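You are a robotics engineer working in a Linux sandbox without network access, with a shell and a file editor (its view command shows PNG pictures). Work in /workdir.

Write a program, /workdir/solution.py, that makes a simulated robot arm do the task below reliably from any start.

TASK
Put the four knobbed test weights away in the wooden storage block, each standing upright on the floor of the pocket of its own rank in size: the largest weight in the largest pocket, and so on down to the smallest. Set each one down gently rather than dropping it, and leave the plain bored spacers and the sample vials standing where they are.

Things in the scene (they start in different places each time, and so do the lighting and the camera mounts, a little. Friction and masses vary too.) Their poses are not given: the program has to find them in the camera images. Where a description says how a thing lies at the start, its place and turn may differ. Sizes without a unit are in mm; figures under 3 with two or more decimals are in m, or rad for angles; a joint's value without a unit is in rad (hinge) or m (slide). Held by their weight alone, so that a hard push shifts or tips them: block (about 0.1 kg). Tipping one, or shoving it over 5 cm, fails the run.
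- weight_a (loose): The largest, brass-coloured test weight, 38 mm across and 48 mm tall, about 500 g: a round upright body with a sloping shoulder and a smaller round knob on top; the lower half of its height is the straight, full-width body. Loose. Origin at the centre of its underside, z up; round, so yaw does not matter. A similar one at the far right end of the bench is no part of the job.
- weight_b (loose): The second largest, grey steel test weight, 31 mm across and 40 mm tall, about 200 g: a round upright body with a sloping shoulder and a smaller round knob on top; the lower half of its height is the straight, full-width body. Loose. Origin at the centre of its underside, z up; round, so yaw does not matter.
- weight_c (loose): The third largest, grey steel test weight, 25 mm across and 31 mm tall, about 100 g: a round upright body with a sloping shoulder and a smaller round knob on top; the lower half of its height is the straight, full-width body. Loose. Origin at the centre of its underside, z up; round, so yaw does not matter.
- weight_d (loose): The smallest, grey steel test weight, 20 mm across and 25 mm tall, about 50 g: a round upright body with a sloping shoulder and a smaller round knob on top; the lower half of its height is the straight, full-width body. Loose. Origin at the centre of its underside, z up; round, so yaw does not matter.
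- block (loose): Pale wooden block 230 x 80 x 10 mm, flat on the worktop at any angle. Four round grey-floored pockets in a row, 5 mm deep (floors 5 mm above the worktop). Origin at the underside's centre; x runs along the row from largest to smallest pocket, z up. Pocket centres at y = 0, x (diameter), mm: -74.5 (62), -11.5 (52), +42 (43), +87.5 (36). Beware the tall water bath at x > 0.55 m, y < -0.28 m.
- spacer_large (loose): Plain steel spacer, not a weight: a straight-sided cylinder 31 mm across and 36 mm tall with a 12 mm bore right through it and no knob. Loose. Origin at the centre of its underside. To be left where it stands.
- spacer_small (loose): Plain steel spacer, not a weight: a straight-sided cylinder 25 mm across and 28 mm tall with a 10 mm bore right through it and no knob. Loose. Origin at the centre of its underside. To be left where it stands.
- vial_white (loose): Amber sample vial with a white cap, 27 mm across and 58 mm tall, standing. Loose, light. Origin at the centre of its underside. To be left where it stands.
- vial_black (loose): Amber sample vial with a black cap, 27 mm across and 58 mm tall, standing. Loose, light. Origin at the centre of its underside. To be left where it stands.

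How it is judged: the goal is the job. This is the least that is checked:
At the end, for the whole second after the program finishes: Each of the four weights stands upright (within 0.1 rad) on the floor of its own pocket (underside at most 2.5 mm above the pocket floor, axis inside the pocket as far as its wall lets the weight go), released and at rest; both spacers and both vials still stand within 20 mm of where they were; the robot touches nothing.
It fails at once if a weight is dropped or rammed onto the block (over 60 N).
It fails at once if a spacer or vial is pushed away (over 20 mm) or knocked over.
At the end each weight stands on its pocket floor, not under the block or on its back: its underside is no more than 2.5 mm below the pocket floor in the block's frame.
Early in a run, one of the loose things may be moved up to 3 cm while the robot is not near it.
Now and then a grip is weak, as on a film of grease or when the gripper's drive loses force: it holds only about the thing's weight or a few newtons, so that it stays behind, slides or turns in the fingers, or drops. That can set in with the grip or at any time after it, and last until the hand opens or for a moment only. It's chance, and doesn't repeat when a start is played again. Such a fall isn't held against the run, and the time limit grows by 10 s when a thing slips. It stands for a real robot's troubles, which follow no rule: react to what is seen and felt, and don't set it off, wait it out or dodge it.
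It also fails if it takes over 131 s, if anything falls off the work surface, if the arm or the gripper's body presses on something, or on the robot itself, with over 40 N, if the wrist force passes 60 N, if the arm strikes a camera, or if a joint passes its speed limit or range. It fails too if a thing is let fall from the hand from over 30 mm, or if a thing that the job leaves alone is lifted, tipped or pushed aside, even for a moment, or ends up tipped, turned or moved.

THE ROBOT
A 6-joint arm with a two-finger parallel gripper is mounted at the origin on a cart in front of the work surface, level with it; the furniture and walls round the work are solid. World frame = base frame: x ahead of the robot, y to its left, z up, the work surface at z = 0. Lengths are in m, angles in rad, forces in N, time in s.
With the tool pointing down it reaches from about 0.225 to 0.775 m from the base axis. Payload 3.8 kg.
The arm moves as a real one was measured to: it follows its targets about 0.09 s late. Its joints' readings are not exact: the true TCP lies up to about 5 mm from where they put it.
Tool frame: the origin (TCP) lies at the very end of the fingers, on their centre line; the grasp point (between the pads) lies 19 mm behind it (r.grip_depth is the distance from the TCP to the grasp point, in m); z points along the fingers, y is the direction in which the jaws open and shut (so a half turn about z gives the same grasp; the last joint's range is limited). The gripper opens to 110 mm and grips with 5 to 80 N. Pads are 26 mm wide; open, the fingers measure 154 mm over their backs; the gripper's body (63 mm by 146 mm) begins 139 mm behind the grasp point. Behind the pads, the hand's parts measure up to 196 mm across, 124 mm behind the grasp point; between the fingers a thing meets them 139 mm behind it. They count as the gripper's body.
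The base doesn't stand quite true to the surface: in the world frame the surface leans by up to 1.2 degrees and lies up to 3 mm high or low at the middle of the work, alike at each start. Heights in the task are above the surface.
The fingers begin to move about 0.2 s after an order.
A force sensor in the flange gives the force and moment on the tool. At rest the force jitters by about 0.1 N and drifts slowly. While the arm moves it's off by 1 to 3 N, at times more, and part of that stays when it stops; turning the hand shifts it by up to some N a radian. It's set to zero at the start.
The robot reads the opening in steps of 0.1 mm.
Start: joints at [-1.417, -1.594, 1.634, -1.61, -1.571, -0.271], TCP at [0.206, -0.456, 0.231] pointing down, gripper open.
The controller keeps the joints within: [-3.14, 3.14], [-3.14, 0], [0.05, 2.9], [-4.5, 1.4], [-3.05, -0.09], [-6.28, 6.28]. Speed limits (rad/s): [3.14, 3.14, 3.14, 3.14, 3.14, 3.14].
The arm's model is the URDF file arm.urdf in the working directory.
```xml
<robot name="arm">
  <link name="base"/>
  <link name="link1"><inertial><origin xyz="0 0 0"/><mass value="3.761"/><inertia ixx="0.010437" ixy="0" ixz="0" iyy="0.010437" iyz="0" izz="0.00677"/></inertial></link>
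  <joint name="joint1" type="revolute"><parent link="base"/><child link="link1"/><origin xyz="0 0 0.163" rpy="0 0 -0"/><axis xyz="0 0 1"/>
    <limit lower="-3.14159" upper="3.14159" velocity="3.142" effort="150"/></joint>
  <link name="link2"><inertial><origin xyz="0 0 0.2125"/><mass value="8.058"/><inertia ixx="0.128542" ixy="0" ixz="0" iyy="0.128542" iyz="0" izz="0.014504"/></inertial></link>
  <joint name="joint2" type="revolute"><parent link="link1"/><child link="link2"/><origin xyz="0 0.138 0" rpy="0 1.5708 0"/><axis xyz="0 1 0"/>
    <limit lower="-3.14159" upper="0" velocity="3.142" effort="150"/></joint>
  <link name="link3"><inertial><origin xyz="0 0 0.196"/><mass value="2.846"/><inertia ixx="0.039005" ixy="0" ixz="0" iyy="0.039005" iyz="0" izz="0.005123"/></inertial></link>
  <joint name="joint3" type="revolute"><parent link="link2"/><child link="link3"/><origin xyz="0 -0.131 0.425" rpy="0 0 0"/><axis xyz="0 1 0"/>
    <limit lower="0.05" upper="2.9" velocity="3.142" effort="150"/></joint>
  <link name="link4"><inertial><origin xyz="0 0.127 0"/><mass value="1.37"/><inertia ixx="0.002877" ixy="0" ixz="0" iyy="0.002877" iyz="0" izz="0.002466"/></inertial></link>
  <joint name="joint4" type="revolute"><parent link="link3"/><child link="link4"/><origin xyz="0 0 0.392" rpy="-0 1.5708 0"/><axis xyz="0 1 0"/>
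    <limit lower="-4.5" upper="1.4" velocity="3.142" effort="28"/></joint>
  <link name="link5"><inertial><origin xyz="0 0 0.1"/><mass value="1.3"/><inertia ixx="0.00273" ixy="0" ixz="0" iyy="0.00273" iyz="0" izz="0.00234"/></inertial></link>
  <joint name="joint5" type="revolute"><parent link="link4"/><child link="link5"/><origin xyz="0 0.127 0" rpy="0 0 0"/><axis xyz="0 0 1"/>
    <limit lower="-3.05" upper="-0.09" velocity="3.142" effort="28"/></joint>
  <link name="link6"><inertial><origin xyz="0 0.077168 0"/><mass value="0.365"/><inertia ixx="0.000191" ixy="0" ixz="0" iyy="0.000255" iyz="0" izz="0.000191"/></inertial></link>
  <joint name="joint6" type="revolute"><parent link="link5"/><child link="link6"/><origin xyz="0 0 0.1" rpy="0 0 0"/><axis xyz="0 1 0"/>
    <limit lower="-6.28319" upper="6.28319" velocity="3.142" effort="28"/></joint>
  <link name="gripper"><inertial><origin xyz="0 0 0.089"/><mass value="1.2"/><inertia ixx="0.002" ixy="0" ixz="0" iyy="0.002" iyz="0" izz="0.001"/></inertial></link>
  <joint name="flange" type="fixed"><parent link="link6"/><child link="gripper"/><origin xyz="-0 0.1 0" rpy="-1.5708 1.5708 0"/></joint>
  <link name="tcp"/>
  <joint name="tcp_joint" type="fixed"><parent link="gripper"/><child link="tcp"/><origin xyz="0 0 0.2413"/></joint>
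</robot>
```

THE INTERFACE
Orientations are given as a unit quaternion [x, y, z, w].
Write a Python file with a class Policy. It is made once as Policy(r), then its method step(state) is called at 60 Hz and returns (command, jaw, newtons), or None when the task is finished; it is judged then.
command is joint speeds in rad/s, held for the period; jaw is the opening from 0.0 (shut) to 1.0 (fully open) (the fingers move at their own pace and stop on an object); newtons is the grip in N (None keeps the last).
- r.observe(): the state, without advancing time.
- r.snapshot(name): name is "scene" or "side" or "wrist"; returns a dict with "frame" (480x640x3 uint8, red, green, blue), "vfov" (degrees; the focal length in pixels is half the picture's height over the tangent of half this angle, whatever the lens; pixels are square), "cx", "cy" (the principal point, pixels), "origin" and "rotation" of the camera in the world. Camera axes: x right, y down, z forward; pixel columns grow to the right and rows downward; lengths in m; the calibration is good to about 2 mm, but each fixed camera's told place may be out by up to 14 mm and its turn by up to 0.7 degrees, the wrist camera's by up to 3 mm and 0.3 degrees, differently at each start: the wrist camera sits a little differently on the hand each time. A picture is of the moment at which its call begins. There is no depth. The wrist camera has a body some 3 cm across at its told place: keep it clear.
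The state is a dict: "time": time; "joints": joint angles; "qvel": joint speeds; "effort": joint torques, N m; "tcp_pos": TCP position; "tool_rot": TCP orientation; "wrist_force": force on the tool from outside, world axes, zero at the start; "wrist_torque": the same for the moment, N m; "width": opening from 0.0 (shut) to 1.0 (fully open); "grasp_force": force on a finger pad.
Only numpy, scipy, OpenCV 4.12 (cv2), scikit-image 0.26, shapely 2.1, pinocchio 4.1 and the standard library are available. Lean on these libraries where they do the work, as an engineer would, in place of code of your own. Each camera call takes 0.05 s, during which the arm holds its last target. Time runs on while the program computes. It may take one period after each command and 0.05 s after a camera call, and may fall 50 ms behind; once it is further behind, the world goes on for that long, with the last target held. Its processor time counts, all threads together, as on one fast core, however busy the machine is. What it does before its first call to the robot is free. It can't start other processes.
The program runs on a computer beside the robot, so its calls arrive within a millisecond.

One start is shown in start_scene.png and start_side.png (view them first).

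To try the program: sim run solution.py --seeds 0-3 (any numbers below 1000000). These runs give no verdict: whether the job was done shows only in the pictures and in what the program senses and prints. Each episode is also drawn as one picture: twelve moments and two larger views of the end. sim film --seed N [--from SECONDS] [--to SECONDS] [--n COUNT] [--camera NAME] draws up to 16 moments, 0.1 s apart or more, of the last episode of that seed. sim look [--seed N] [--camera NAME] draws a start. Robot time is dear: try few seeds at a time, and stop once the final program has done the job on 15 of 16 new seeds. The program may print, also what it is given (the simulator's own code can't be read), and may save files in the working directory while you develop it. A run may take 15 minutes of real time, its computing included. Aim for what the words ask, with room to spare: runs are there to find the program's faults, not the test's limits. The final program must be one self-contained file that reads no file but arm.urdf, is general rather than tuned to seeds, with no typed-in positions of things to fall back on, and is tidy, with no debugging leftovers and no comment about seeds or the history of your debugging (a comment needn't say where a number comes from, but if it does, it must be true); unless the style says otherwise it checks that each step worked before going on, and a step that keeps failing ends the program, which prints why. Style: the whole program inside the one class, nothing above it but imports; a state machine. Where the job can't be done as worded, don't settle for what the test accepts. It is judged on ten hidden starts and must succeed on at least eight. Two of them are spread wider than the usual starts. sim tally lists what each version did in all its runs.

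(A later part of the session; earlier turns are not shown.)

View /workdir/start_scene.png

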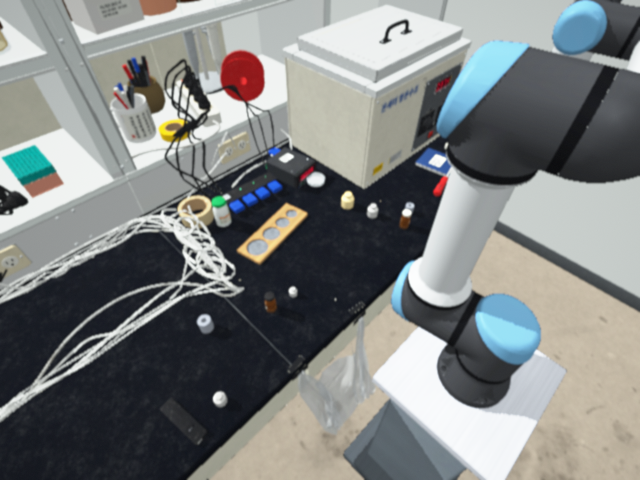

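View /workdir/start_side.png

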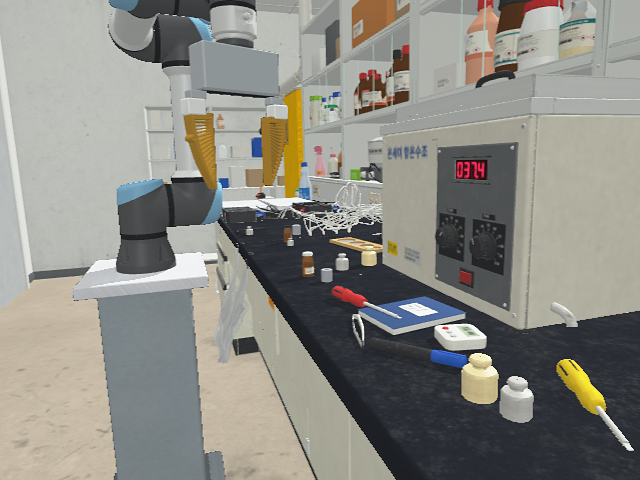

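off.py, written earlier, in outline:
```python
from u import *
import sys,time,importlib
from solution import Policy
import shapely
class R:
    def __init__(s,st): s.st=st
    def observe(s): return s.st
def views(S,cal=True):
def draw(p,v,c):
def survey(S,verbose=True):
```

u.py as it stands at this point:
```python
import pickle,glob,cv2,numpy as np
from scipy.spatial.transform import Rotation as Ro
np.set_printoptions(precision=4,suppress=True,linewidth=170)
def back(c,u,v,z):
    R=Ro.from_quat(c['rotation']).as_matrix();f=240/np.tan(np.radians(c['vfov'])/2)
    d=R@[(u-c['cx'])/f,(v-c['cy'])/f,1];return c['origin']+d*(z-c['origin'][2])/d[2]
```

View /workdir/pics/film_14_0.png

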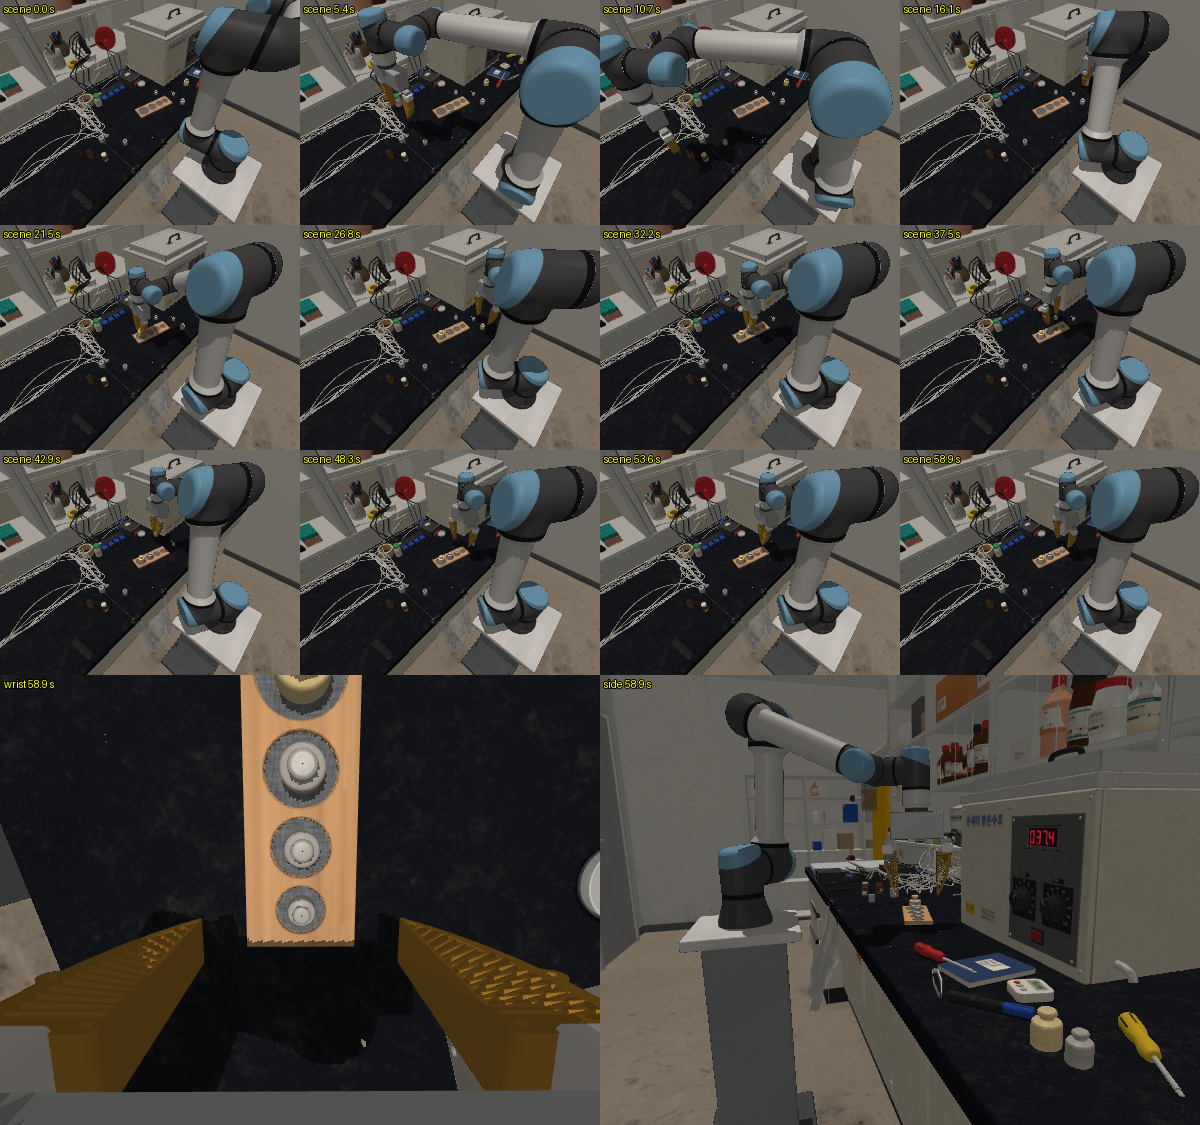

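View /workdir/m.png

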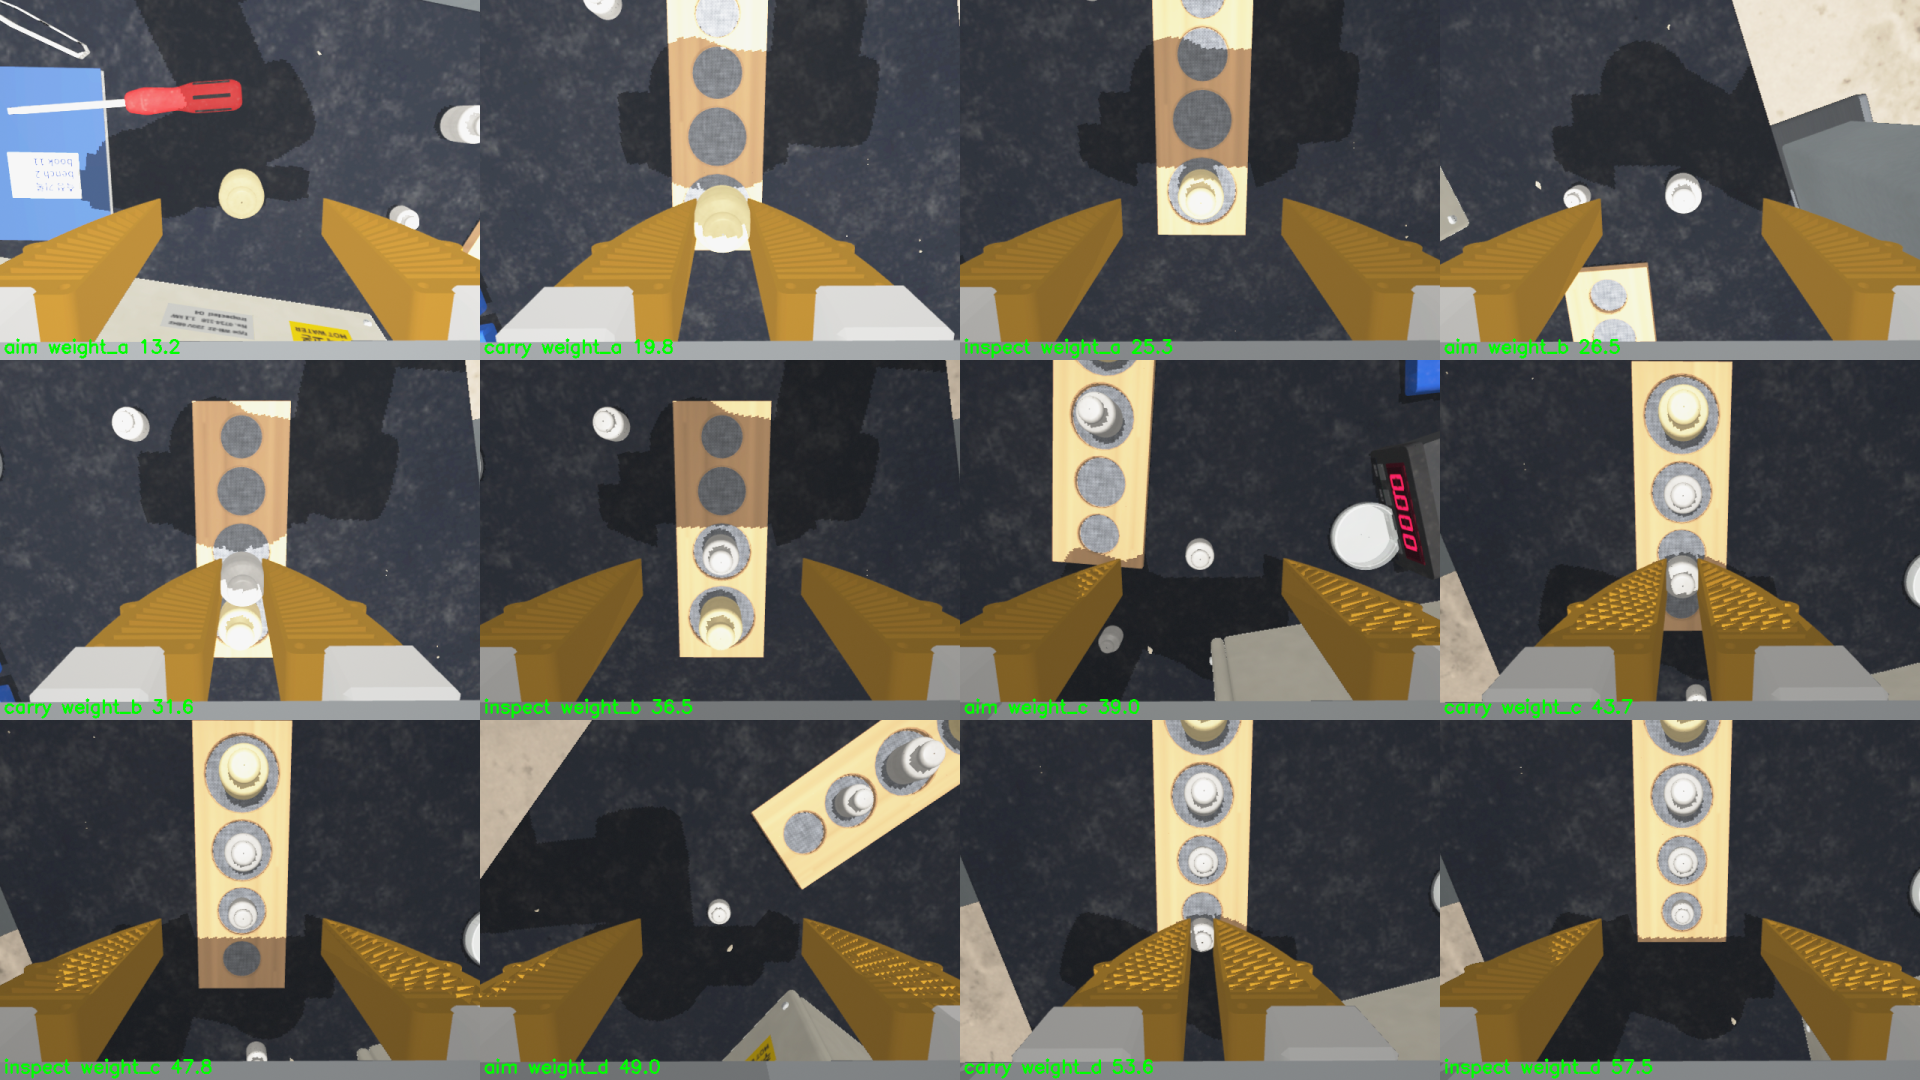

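```bash
cd /workdir; sim run dev.py --seeds 41,49,18,63,25,58,20,52 > log1.txt; grep -v "touch True\|-> set_down\|-> choose\|-> survey None" log1.txt
```

```text
seed 41: ran (63.1 s, 2.43 s of it while the program computed)
  peaks (forces smoothed over 0.04 s; joint_speed as a share of its limit): {'wrist_N': 11.64, 'joint_speed': 0.65}
  printed:
        sl0.66 ss0.60 vb0.44 vw0.55 wa0.60 wb0.18 wc0.62 wd0.48 [ 1.6 -0.4 -0. ]
    [ 11.0 s]   -> grasp weight_a 0.64 [ 0.54   0.123 -0.001] None yaw/tilt [-2.97  0.  ]
    [ 21.4 s] weight_a stands 0.4 mm from its pocket's centre
    [ 22.4 s] weight_b is not plainly seen: looking from several sides
    [ 22.4 s]   -> search weight_b  yaw/tilt [-2.97  0.  ]
        sl0.66 ss0.60 vb0.44 vw0.55 wa0.64 wb0.17 wc0.62 wd0.48 [ 1.6 -0.4 -0. ]
    [ 26.4 s]   -> grasp weight_b 0.17 [ 0.626  0.223 -0.002] None yaw/tilt [-1.57  0.  ]
    [ 37.3 s] weight_b stands 0.7 mm from its pocket's centre
    [ 38.8 s]   -> grasp weight_c 0.67 [ 0.377 -0.333  0.003] None yaw/tilt [-2.62  0.  ]
    [ 48.6 s] weight_c stands 0.3 mm from its pocket's centre
    [ 50.2 s]   -> grasp weight_d 0.60 [ 0.575 -0.189  0.001] None yaw/tilt [-5.06  0.  ]
    [ 61.7 s] weight_d stands 1.1 mm from its pocket's centre
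    [ 61.7 s] all four weights stand in their pockets
    d/run_18836860.pkl
seed 49: ran (104.27 s, 24.48 s of it while the program computed)
  peaks (forces smoothed over 0.04 s; joint_speed as a share of its limit): {'wrist_N': 11.26, 'joint_speed': 0.62}
  printed:
        sl0.70 ss0.46 vb0.32 vw0.55 wa0.64 wb0.64 wc0.62 wd0.18 [ 2.1  0.3 -0. ]
    [ 12.7 s]   -> grasp weight_a 0.67 [ 0.33  -0.278  0.002] None yaw/tilt [-4.19  0.  ]
    [ 24.1 s] weight_a stands 1.0 mm from its pocket's centre
    [ 25.7 s]   -> grasp weight_b 0.62 [ 0.403 -0.343  0.001] None yaw/tilt [-5.59  0.  ]
    [ 37.0 s] weight_b is not seen standing in its pocket
    [ 37.0 s]   -> aim weight_b -0.36 [0.449 0.121 0.003] None yaw/tilt [-4.31  0.  ]
    [ 37.4 s] weight_b is not plainly seen: looking from several sides
    [ 37.4 s]   -> search weight_b  yaw/tilt [-4.36  0.  ]
        sl0.70 ss0.46 vb0.32 vw0.55 wa0.45 wc0.62 wd0.18 [ 2.1  0.3 -0. ]
    [ 42.7 s]   -> survey weight_b  yaw/tilt [-1.57  0.  ]
        sl0.69 ss0.45 vb0.33 vw0.55 wa0.45 wb0.35 wc0.58 wd0.19 [2.1 0.3 0. ]
    [ 69.7 s] weight_b stands 0.4 mm from its pocket's centre
    [ 71.0 s]   -> grasp weight_c 0.60 [ 0.42   0.312 -0.003] None yaw/tilt [0. 0.]
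    [ 80.3 s] weight_c is not seen standing in its pocket
    [ 80.3 s]   -> aim weight_c 0.11 [0.428 0.171 0.004] None yaw/tilt [-1.16  0.  ]
    [ 80.7 s] weight_c is not plainly seen: looking from several sides
    [ 80.7 s]   -> search weight_c  yaw/tilt [-1.22  0.  ]
    [ 84.6 s] weight_c stands 1.6 mm from its pocket's centre
        sl0.69 ss0.45 vb0.33 vw0.55 wa0.45 wb0.52 wc0.24 wd0.19 [2.1 0.3 0. ]
    [ 89.7 s] weight_d is not plainly seen: looking from several sides
    [ 89.7 s]   -> search weight_d  yaw/tilt [-1.22  0.  ]
        sl0.69 ss0.45 vb0.33 vw0.55 wa0.45 wb0.52 wc0.24 wd0.15 [2.1 0.3 0. ]
    [ 93.4 s]   -> grasp weight_d 0.15 [ 0.564  0.296 -0.002] None yaw/tilt [-1.57  0.  ]
    [102.8 s] weight_d stands 1.2 mm from its pocket's centre
    [102.8 s] all four weights stand in their pockets
    d/run_18898361.pkl
seed 18: ran (64.53 s, 2.42 s of it while the program computed)
  peaks (forces smoothed over 0.04 s; joint_speed as a share of its limit): {'wrist_N': 19.43, 'joint_speed': 0.62}
  printed:
        sl0.53 ss0.55 vb0.42 vw0.49 wa0.53 wb0.57 wc0.53 wd0.54 [-1.  -0.2  0. ]
    [ 10.8 s]   -> grasp weight_a 0.71 [ 0.451  0.182 -0.001] None yaw/tilt [-1.4  0. ]
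    [ 14.9 s] weight_a slipped from the fingers
    [ 14.9 s]   -> recover weight_a 0.00 [ 0.452  0.182 -0.001] None yaw/tilt [-1.4  0. ]
    [ 15.9 s]   -> aim weight_a 0.00 [ 0.452  0.182 -0.001] None yaw/tilt [-1.4  0. ]
    [ 16.2 s]   -> grasp weight_a 0.77 [ 0.452  0.182 -0.001] None yaw/tilt [-1.4  0. ]
    [ 26.0 s] weight_a stands 0.9 mm from its pocket's centre
    [ 28.1 s]   -> grasp weight_b 0.66 [ 0.352 -0.273  0.003] None yaw/tilt [-1.4  0. ]
    [ 39.8 s] weight_b stands 4.1 mm from its pocket's centre
    [ 41.3 s]   -> grasp weight_c 0.72 [ 0.422 -0.172  0.002] None yaw/tilt [-1.4  0. ]
    [ 51.4 s] weight_c stands 0.2 mm from its pocket's centre
    [ 53.7 s]   -> grasp weight_d 0.59 [ 0.534 -0.206  0.001] None yaw/tilt [-4.54  0.  ]
    [ 63.1 s] weight_d stands 0.2 mm from its pocket's centre
    [ 63.1 s] all four weights stand in their pockets
    d/run_18880870.pkl
seed 63: ran (60.49 s, 1.99 s of it while the program computed)
  peaks (forces smoothed over 0.04 s; joint_speed as a share of its limit): {'wrist_N': 10.79, 'joint_speed': 0.71}
  printed:
        sl0.66 ss0.62 vb0.44 vw0.54 wa0.67 wb0.62 wc0.63 wd0.61 [ 1.3 -2.2  0. ]
    [ 13.1 s]   -> grasp weight_a 0.63 [ 0.354 -0.309  0.001] None yaw/tilt [1.22 0.  ]
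    [ 24.6 s] weight_a stands 1.7 mm from its pocket's centre
    [ 26.0 s]   -> grasp weight_b 0.54 [ 0.494  0.248 -0.005] None yaw/tilt [0.17 0.  ]
    [ 35.4 s] weight_b stands 0.5 mm from its pocket's centre
    [ 36.6 s]   -> grasp weight_c 0.62 [ 0.465  0.354 -0.005] None yaw/tilt [1.22 0.  ]
    [ 45.9 s] weight_c stands 0.9 mm from its pocket's centre
    [ 48.4 s]   -> grasp weight_d 0.61 [ 0.475 -0.26  -0.001] None yaw/tilt [3.32 0.  ]
    [ 59.1 s] weight_d stands 2.0 mm from its pocket's centre
    [ 59.1 s] all four weights stand in their pockets
    d/run_18835167.pkl
seed 25: ran (61.37 s, 2.05 s of it while the program computed)
  peaks (forces smoothed over 0.04 s; joint_speed as a share of its limit): {'wrist_N': 11.14, 'joint_speed': 0.63}
  printed:
        sl0.71 ss0.64 vb0.47 vw0.60 wa0.68 wb0.39 wc0.64 wd0.62 [ 0.  -2.7  0. ]
    [ 12.1 s]   -> grasp weight_a 0.72 [ 0.561 -0.236 -0.001] None yaw/tilt [-4.71  0.12]
    [ 22.2 s] weight_a stands 0.4 mm from its pocket's centre
    [ 24.1 s]   -> grasp weight_b 0.69 [ 0.538  0.428 -0.005] None yaw/tilt [-4.54  0.  ]
    [ 36.4 s] weight_b stands 1.9 mm from its pocket's centre
    [ 37.8 s]   -> grasp weight_c 0.70 [ 0.418  0.302 -0.003] None yaw/tilt [-1.57  0.  ]
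    [ 47.7 s] weight_c stands 0.6 mm from its pocket's centre
    [ 49.2 s]   -> grasp weight_d 0.61 [ 0.382 -0.375  0.002] None yaw/tilt [-2.79  0.  ]
    [ 59.9 s] weight_d stands 0.9 mm from its pocket's centre
    [ 60.0 s] all four weights stand in their pockets
    d/run_18918089.pkl
seed 58: ran (65.91 s, 2.23 s of it while the program computed)
  peaks (forces smoothed over 0.04 s; joint_speed as a share of its limit): {'wrist_N': 9.86, 'joint_speed': 0.63}
  printed:
        sl0.61 ss0.58 vb0.46 vw0.58 wa0.33 wb0.69 wc0.62 wd0.61 [ 2.6 -1.4 -0. ]
    [ 10.6 s] weight_a is not plainly seen: looking from several sides
    [ 10.6 s]   -> search weight_a  yaw/tilt [-0.7  0. ]
        sl0.61 ss0.58 vb0.46 vw0.58 wa0.30 wb0.69 wc0.62 wd0.61 [ 2.6 -1.4 -0. ]
    [ 15.2 s]   -> grasp weight_a 0.30 [ 0.59   0.322 -0.005] None yaw/tilt [-1.57  0.  ]
    [ 26.6 s] weight_a stands 0.8 mm from its pocket's centre
    [ 28.8 s]   -> grasp weight_b 0.75 [ 0.516 -0.411  0.001] None yaw/tilt [-3.14  0.24]
    [ 40.2 s] weight_b stands 1.0 mm from its pocket's centre
    [ 42.0 s]   -> grasp weight_c 0.64 [ 0.357 -0.294  0.002] None yaw/tilt [-0.87  0.  ]
    [ 52.4 s] weight_c stands 1.1 mm from its pocket's centre
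    [ 54.9 s]   -> grasp weight_d 0.63 [ 0.446  0.291 -0.003] None yaw/tilt [-3.14  0.  ]
    [ 64.5 s] weight_d stands 3.0 mm from its pocket's centre
    [ 64.5 s] all four weights stand in their pockets
    d/run_18925791.pkl
seed 20: ran (64.62 s, 2.23 s of it while the program computed)
  peaks (forces smoothed over 0.04 s; joint_speed as a share of its limit): {'wrist_N': 11.5, 'joint_speed': 0.66}
  printed:
        sl0.64 ss0.60 vb0.49 vw0.59 wa0.67 wb0.35 wc0.59 wd0.58 [ 1.1 -0.7  0. ]
    [ 11.9 s]   -> grasp weight_a 0.62 [ 0.351  0.333 -0.002] None yaw/tilt [1.22 0.  ]
    [ 24.0 s] weight_a stands 1.2 mm from its pocket's centre
    [ 25.3 s] weight_b is not plainly seen: looking from several sides
    [ 25.3 s]   -> search weight_b  yaw/tilt [1.4 0. ]
        sl0.64 ss0.60 vb0.49 vw0.59 wa0.48 wb0.23 wc0.59 wd0.58 [ 1.1 -0.7  0. ]
    [ 30.8 s]   -> grasp weight_b 0.23 [ 0.58   0.236 -0.003] None yaw/tilt [-1.57  0.  ]
    [ 41.5 s] weight_b stands 0.4 mm from its pocket's centre
    [ 42.8 s]   -> grasp weight_c 0.66 [ 0.46   0.193 -0.002] None yaw/tilt [-2.79  0.  ]
    [ 51.7 s] weight_c stands 0.6 mm from its pocket's centre
    [ 53.1 s]   -> grasp weight_d 0.61 [ 0.476 -0.306  0.001] None yaw/tilt [-3.67  0.  ]
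    [ 63.2 s] weight_d stands 1.5 mm from its pocket's centre
    [ 63.2 s] all four weights stand in their pockets
    d/run_18972712.pkl
seed 52: ran (59.77 s, 2.2 s of it while the program computed)
  peaks (forces smoothed over 0.04 s; joint_speed as a share of its limit): {'wrist_N': 9.79, 'joint_speed': 0.63}
  printed:
        sl0.76 ss0.66 vb0.40 vw0.55 wa0.61 wb0.61 wc0.58 wd0.62 [ 0.  -0.9  0. ]
    [ 12.2 s]   -> grasp weight_a 0.74 [ 0.461 -0.211 -0.002] None yaw/tilt [-1.4  0. ]
    [ 23.8 s] weight_a stands 1.4 mm from its pocket's centre
    [ 25.4 s]   -> grasp weight_b 0.65 [ 0.41   0.288 -0.006] None yaw/tilt [-3.14  0.  ]
    [ 35.2 s] weight_b stands 1.3 mm from its pocket's centre
    [ 36.9 s]   -> grasp weight_c 0.59 [ 0.463 -0.312 -0.001] None yaw/tilt [-2.79  0.  ]
    [ 47.0 s] weight_c stands 1.2 mm from its pocket's centre
    [ 49.5 s]   -> grasp weight_d 0.65 [ 0.502  0.21  -0.006] None yaw/tilt [1.22 0.  ]
    [ 58.3 s] weight_d stands 0.7 mm from its pocket's centre
    [ 58.4 s] all four weights stand in their pockets
    d/run_18992881.pkl
seed 18 drawn, picture: /workdir/pics/film_22_18.png
seed 20 drawn, picture: /workdir/pics/film_22_20.png
seed 25 drawn, picture: /workdir/pics/film_22_25.png
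seed 41 drawn, picture: /workdir/pics/film_22_41.png
seed 49 drawn, picture: /workdir/pics/film_22_49.png
seed 52 drawn, picture: /workdir/pics/film_22_52.png
seed 58 drawn, picture: /workdir/pics/film_22_58.png
seed 63 drawn, picture: /workdir/pics/film_22_63.png
8 run
```

```bash
cd /workdir; python3 -c "
from off import *
S,L=pickle.load(open('d/run_18898361.pkl','rb'));p,V=views(S)
ii=[i for i,c in enumerate(S) if c['state']=='inspect']
r1=np.hstack([S[i]['frame'][100:400,170:470,::-1] for i in ii]);r2=np.hstack([cv2.cvtColor((V[i].features[100:400,170:470,2]*255).astype('u1'),8) for i in ii])
rows=[r1,r2]
for f in ('18880870','18925791','18835167'):
  S,L=pickle.load(open('d/run_%s.pkl'%f,'rb'));rows.append(np.hstack([c['frame'][100:400,170:470,::-1] for c in S if c['state']=='inspect']))
cv2.imwrite('m.png',cv2.resize(np.vstack(rows),None,fx=1.3,fy=1.3))
S,L=pickle.load(open('d/run_18880870.pkl','rb'))
for l in L[::2]:
  if 13.5<l['time']<15.3: print(round(l['time'],2),l['state'],(l['tcp_pos']*1000).round(1),l['wrist_force'].round(1),round(l['width']*110,1),round(l['grasp_force'],1))
l=max(L,key=lambda l:np.linalg.norm(l['wrist_force']));print(l)
"; grep -A16 "seed 18: ran" log1.txt; grep -A26 "seed 58: ran" log1.txt | grep touch
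```

View /workdir/m.png

```text
13.53 grasp [451.4 182.1  -2.6] [-1.5 -0.2  7.8] 58.0 3.6
13.56 grasp [451.4 182.1  -2.7] [-2.3 -0.3  9.4] 58.0 4.4
13.59 grasp [451.4 182.1  -2.7] [-2.7 -0.3 10. ] 58.0 4.7
13.62 grasp [451.4 182.1  -2.6] [-2.5 -0.4  8.8] 58.0 4.3
13.66 grasp [451.4 182.1  -2.4] [-1.   0.2  4.7] 58.0 2.4
13.69 grasp [451.2 182.   -1.6] [ 0.1  0.3 -0.6] 58.0 0.0
13.72 grasp [451.1 182.   -0.2] [-0.9 -0.1 -0.7] 58.0 0.0
13.76 grasp [451.1 182.    1.7] [-0.1  0.1 -0.1] 58.0 0.0
13.79 grasp [451.3 182.1   3.4] [0.1 0.4 0.6] 58.0 0.0
13.82 grasp [451.4 182.1   4.5] [0.5 0.4 0.5] 58.0 0.0
13.86 grasp [451.5 182.1   5.1] [0.2 0.3 0.1] 58.0 0.0
13.89 grasp [451.4 182.1   5.3] [-0.   0.4 -0. ] 58.0 0.0
13.93 grasp [451.3 182.1   5.3] [ 0.2  0.3 -0.4] 58.0 0.0
13.96 grasp [451.3 182.1   5.4] [ 0.3  0.4 -0.4] 58.0 0.0
13.99 grasp [451.3 182.1   5.4] [ 0.3  0.4 -0.4] 53.3 0.0
14.03 grasp [451.3 182.1   5.4] [ 0.3  0.3 -0.3] 43.8 0.0
14.06 grasp [451.2 182.    5.3] [3.7 0.7 0.5] 34.5 24.8
14.09 grasp [451.2 182.    5.3] [-0.1 -0.4 -0. ] 34.5 25.0
14.12 grasp [451.2 182.    5.3] [ 0.2 -0.2  0.2] 34.5 25.0
14.16 grasp [451.2 182.    5.3] [ 0.1  0.1 -0.2] 34.5 25.0
14.19 grasp [451.2 182.    5.3] [-0.  -0.1 -0.1] 34.5 25.0
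14.22 grasp [451.2 182.    5.3] [ 0.2  0.  -0.3] 34.5 25.0
14.26 grasp [451.2 182.    5.3] [ 0.2 -0.3 -0.1] 34.5 25.0
14.29 grasp [451.2 182.    5.3] [ 0.2  0.1 -0.2] 34.5 25.0
14.32 carry [451.2 182.    5.3] [ 0.2  0.  -0.2] 34.5 25.0
14.36 carry [451.2 182.    5.4] [ 0.8  0.2 -1.1] 34.5 25.0
14.39 carry [451.1 182.    5.5] [ 0.3 -0.1 -5.1] 34.5 25.0
14.43 carry [450.8 182.    6. ] [-0.2 -0.  -5.3] 34.5 25.0
14.46 carry [450.8 182.    7.2] [ 0.6 -0.3 -3.3] 33.4 25.0
14.49 carry [450.8 182.    9.2] [ 0.4 -0.4 -3.3] 33.3 25.0
14.53 carry [450.8 182.   11.9] [ 0.8 -0.6 -3.2] 33.0 25.0
14.56 carry [450.8 182.   15.2] [ 0.   0.  -3.3] 32.6 25.0
14.59 carry [450.9 182.   19.1] [ 0.2 -0.1 -3.1] 31.9 25.0
14.62 carry [450.9 182.   23.5] [-1.   1.6 -2.8] 30.5 24.9
14.66 carry [451.  182.   28.4] [-2.1  1.  16.9] 25.7 26.2
14.69 carry [451.8 182.1  34.1] [-5.1 -1.3 21. ] 19.0 27.3
14.72 carry [452.2 182.1  39.8] [-3.7 -2.1 19.4] 12.2 27.0
14.76 carry [452.  182.1  44.8] [-0.3 -0.6 -1.4] 6.1 0.1
14.79 carry [451.6 182.1  49.5] [-0.8  0.6 -0.8] 3.0 0.0
14.82 carry [451.4 182.1  54.3] [ 0.4 -0.1  0.4] 1.5 0.0
14.86 carry [451.5 182.1  58.7] [0.1 1.  0.8] 0.7 0.0
14.89 carry [451.6 182.1  62.3] [0.4 0.2 0.6] 0.5 0.0
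14.93 recover [451.6 182.1  65. ] [ 0.4 -0.   0.3] 0.5 0.0
14.96 recover [451.7 182.1  66.7] [0.2 0.1 0.8] 0.5 0.0
14.99 recover [451.6 182.1  67.5] [0.  0.4 0.6] 0.5 0.0
15.03 recover [451.5 182.1  67.8] [-0.   0.3  0. ] 0.5 0.0
15.06 recover [451.4 182.1  67.9] [0.2 0.4 0.3] 0.5 0.0
15.09 recover [451.3 182.1  67.9] [-0.   0.   0.4] 0.5 0.0
15.12 recover [451.3 182.1  67.9] [-0.   0.3  0.3] 0.5 0.0
15.16 recover [451.3 182.1  67.9] [-0.   0.3 -0.1] 5.2 0.0
15.19 recover [451.3 182.1  67.9] [-0.1  0.3  0. ] 14.6 0.0
15.22 recover [451.3 182.1  67.9] [-0.2  0.2 -0. ] 26.3 0.0
15.26 recover [451.2 182.   67.9] [-0.2  0.3 -0.1] 39.1 0.0
15.29 recover [451.2 182.   67.9] [-0.1  0.4 -0. ] 48.7 0.0
{'time': 14.7083, 'joints': array([ 0.1045, -1.4863,  2.0469, -2.1333, -1.5709,  1.5007]), 'qvel': array([ 0.0005, -0.235 , -0.2371,  0.438 , -0.0025,  0.0002]), 'effort': array([ -0.4897, -14.0212, -13.5757,  -1.9092,   0.0857,   0.0243]), 'tcp_pos': array([0.452 , 0.1821, 0.037 ]), 'tool_rot': array([0.6428, 0.766 , 0.0007, 0.0007]), 'wrist_force': array([-4.4154, -0.8354, 21.4251]), 'wrist_torque': array([-0.2146,  1.354 , -0.0039]), 'grasp_force': 27.211841891688664, 'width': 0.14479638009049775, 'state': 'carry', 'pose': array([ 0.4513,  0.1821,  0.0518, -1.3963,  0.    ])}
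seed 18: ran (64.53 s, 2.42 s of it while the program computed)
  peaks (forces smoothed over 0.04 s; joint_speed as a share of its limit): {'wrist_N': 19.43, 'joint_speed': 0.62}
  printed:
    [  0.0 s]   -> survey None  yaw/tilt [-1.15  0.  ]
        sl0.53 ss0.55 vb0.42 vw0.49 wa0.53 wb0.57 wc0.53 wd0.54 [-1.  -0.2  0. ]
    [  7.5 s]   -> choose None  yaw/tilt [-1.57  0.  ]
    [ 10.8 s]   -> grasp weight_a 0.71 [ 0.451  0.182 -0.001] None yaw/tilt [-1.4  0. ]
    [ 13.6 s]    touch True z=-2.7 expect -1.1 gap 58.0
    [ 14.9 s] weight_a slipped from the fingers
    [ 14.9 s]   -> recover weight_a 0.00 [ 0.452  0.182 -0.001] None yaw/tilt [-1.4  0. ]
    [ 15.9 s]   -> aim weight_a 0.00 [ 0.452  0.182 -0.001] None yaw/tilt [-1.4  0. ]
    [ 16.2 s]   -> grasp weight_a 0.77 [ 0.452  0.182 -0.001] None yaw/tilt [-1.4  0. ]
    [ 18.7 s]    touch True z=-3.2 expect -2.7 gap 58.0
    [ 21.3 s]   -> set_down weight_a 0.77 [ 0.452  0.182 -0.001] None yaw/tilt [-1.41  0.  ]
    [ 24.4 s]    touch True z=13.0 expect 9.9 gap 33.1
    [ 26.0 s] weight_a stands 0.9 mm from its pocket's centre
    [ 26.0 s]   -> choose weight_a 0.29 [0.632 0.221 0.004] None yaw/tilt [-1.41  0.  ]
    [ 18.9 s]    touch True z=-4.8 expect -4.7 gap 58.0
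    [ 25.0 s]    touch True z=10.3 expect 10.4 gap 34.3
    [ 31.0 s]    touch True z=3.4 expect 0.8 gap 51.0
    [ 38.6 s]    touch True z=11.8 expect 13.0 gap 27.3
    [ 44.1 s]    touch True z=1.9 expect 1.0 gap 45.0
    [ 50.8 s]    touch True z=9.7 expect 10.9 gap 21.1
```

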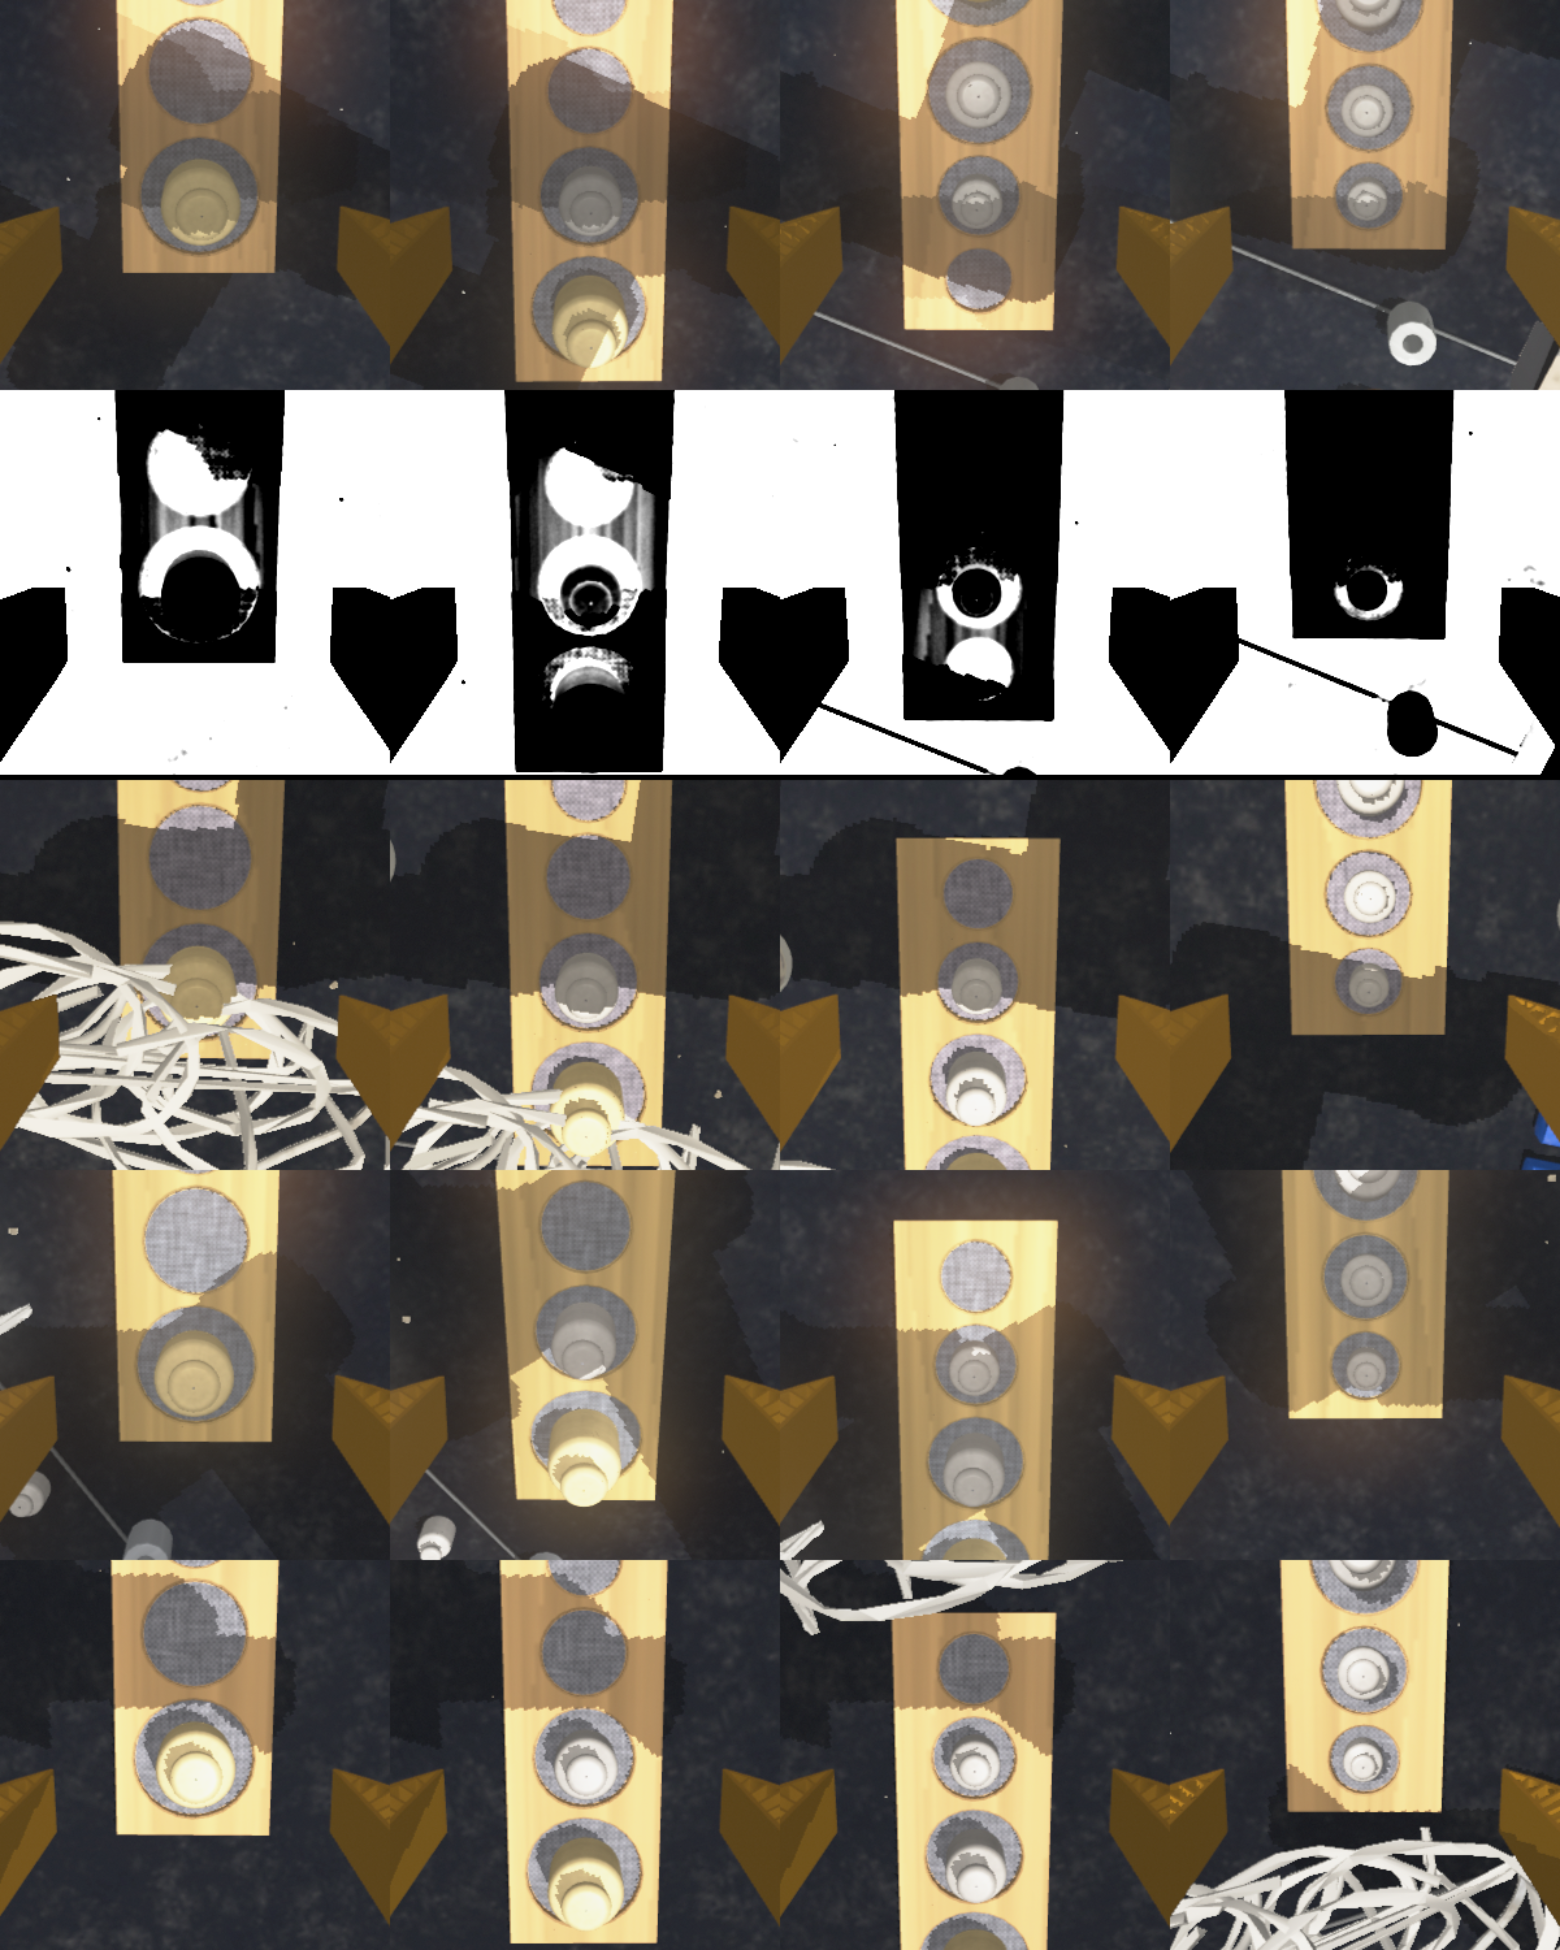

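```bash
cd /workdir; cat > gaps.py <<'E'
from u import *
import sys,itertools
for f in sys.argv[1:]:
    S,L=pickle.load(open(f,'rb'));o=[]
    for k,g in itertools.groupby(L,lambda l:l['grasp_force']>1 and l['state'] in('lift','carry','set_down')):
        g=list(g)
        if k and len(g)>5:
            w=np.array([l['width']*110 for l in g[:-2]]);F=[l['grasp_force'] for l in g[:-2]]
            o.append('%.1f[%+.1f %+.1f F%.0f]'%(w[0],w.min()-w[0],w.max()-w[0],min(F)))
            if w.min()-w[0]<-.7 or min(F)<20: o.append(str([(round(l['time'],1),round(l['width']*110,1),round(float(l['wrist_force'][2]),1),round(l['tcp_pos'][2]*1e3)) for l in g[::max(1,len(g)//14)]]))
    print(f,*o,'drift %.2f'%max(np.linalg.norm(c['tcp']-min(L,key=lambda l:abs(l['time']-c['st']['time']))['pose'][:3])*1e3 for c in S))
E
python3 gaps.py d/run*
```

```text
d/run_18516080.pkl 34.5[+0.0 +0.0 F25] 27.6[+0.0 +0.0 F25] 21.1[+0.0 +0.0 F25] 15.6[+0.0 +0.0 F25] drift 0.64
d/run_18516251.pkl 34.5[+0.0 +0.0 F25] 27.4[+0.0 +0.0 F25] 21.1[+0.0 +0.0 F25] 15.7[+0.0 +0.0 F25] drift 0.64
d/run_18835167.pkl 34.7[+0.0 +0.0 F25] 27.4[+0.0 +0.0 F25] 19.1[-0.1 +0.1 F25] 12.9[+0.0 +0.1 F25] drift 0.54
d/run_18836860.pkl 34.4[+0.0 +0.0 F25] 27.4[+0.0 +0.0 F25] 21.1[+0.0 +0.0 F25] 15.7[+0.0 +0.0 F25] drift 0.59
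d/run_18880870.pkl 34.5[-15.5 +0.0 F25] [(14.3, 34.5, -0.2, 5), (14.3, 34.5, -0.2, 5), (14.3, 34.5, -0.2, 5), (14.4, 34.5, -1.1, 5), (14.4, 34.5, -3.3, 5), (14.4, 34.5, -5.1, 5), (14.4, 34.5, -5.2, 6), (14.4, 34.5, -5.3, 6), (14.4, 33.6, -3.4, 7), (14.5, 33.4, -3.3, 7), (14.5, 33.4, -3.7, 8), (14.5, 33.3, -3.3, 9), (14.5, 33.1, -3.2, 11), (14.5, 33.0, -3.2, 12), (14.5, 32.9, -3.0, 14), (14.6, 32.6, -3.3, 15), (14.6, 32.3, -3.3, 17), (14.6, 31.9, -3.1, 19), (14.6, 31.3, -3.5, 21), (14.6, 30.5, -2.8, 24), (14.6, 29.3, -2.7, 26), (14.7, 25.7, 16.9, 28), (14.7, 22.1, 20.4, 31), (14.7, 19.0, 21.0, 34), (14.7, 15.9, 21.4, 37), (14.7, 12.2, 19.4, 40)] 33.6[-0.5 +0.0 F25] 26.2[+0.0 +0.0 F25] 19.1[+0.0 +0.1 F25] 12.9[+0.0 +0.1 F25] drift 0.68
d/run_18898361.pkl 34.6[+0.0 +0.0 F25] 27.4[+0.0 +0.0 F25] 21.1[+0.0 +0.0 F25] 15.6[+0.0 +0.0 F25] drift 0.55
d/run_18918089.pkl 34.5[+0.0 +0.0 F25] 27.5[+0.0 +0.0 F25] 21.1[+0.0 +0.0 F25] 15.6[+0.0 +0.0 F25] drift 0.31
d/run_18925791.pkl 34.3[+0.0 +0.0 F25] 27.3[+0.0 +0.0 F25] 21.1[+0.0 +0.0 F25] 15.6[+0.0 +0.0 F25] drift 0.54
d/run_18972712.pkl 34.7[+0.0 +0.0 F25] 27.3[+0.0 +0.0 F25] 21.1[+0.0 +0.0 F25] 15.6[+0.0 +0.0 F25] drift 0.48
d/run_18992881.pkl 34.5[+0.0 +0.0 F25] 27.4[+0.0 +0.1 F25] 21.1[+0.0 +0.0 F25] 15.6[+0.0 +0.1 F25] drift 0.81
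```

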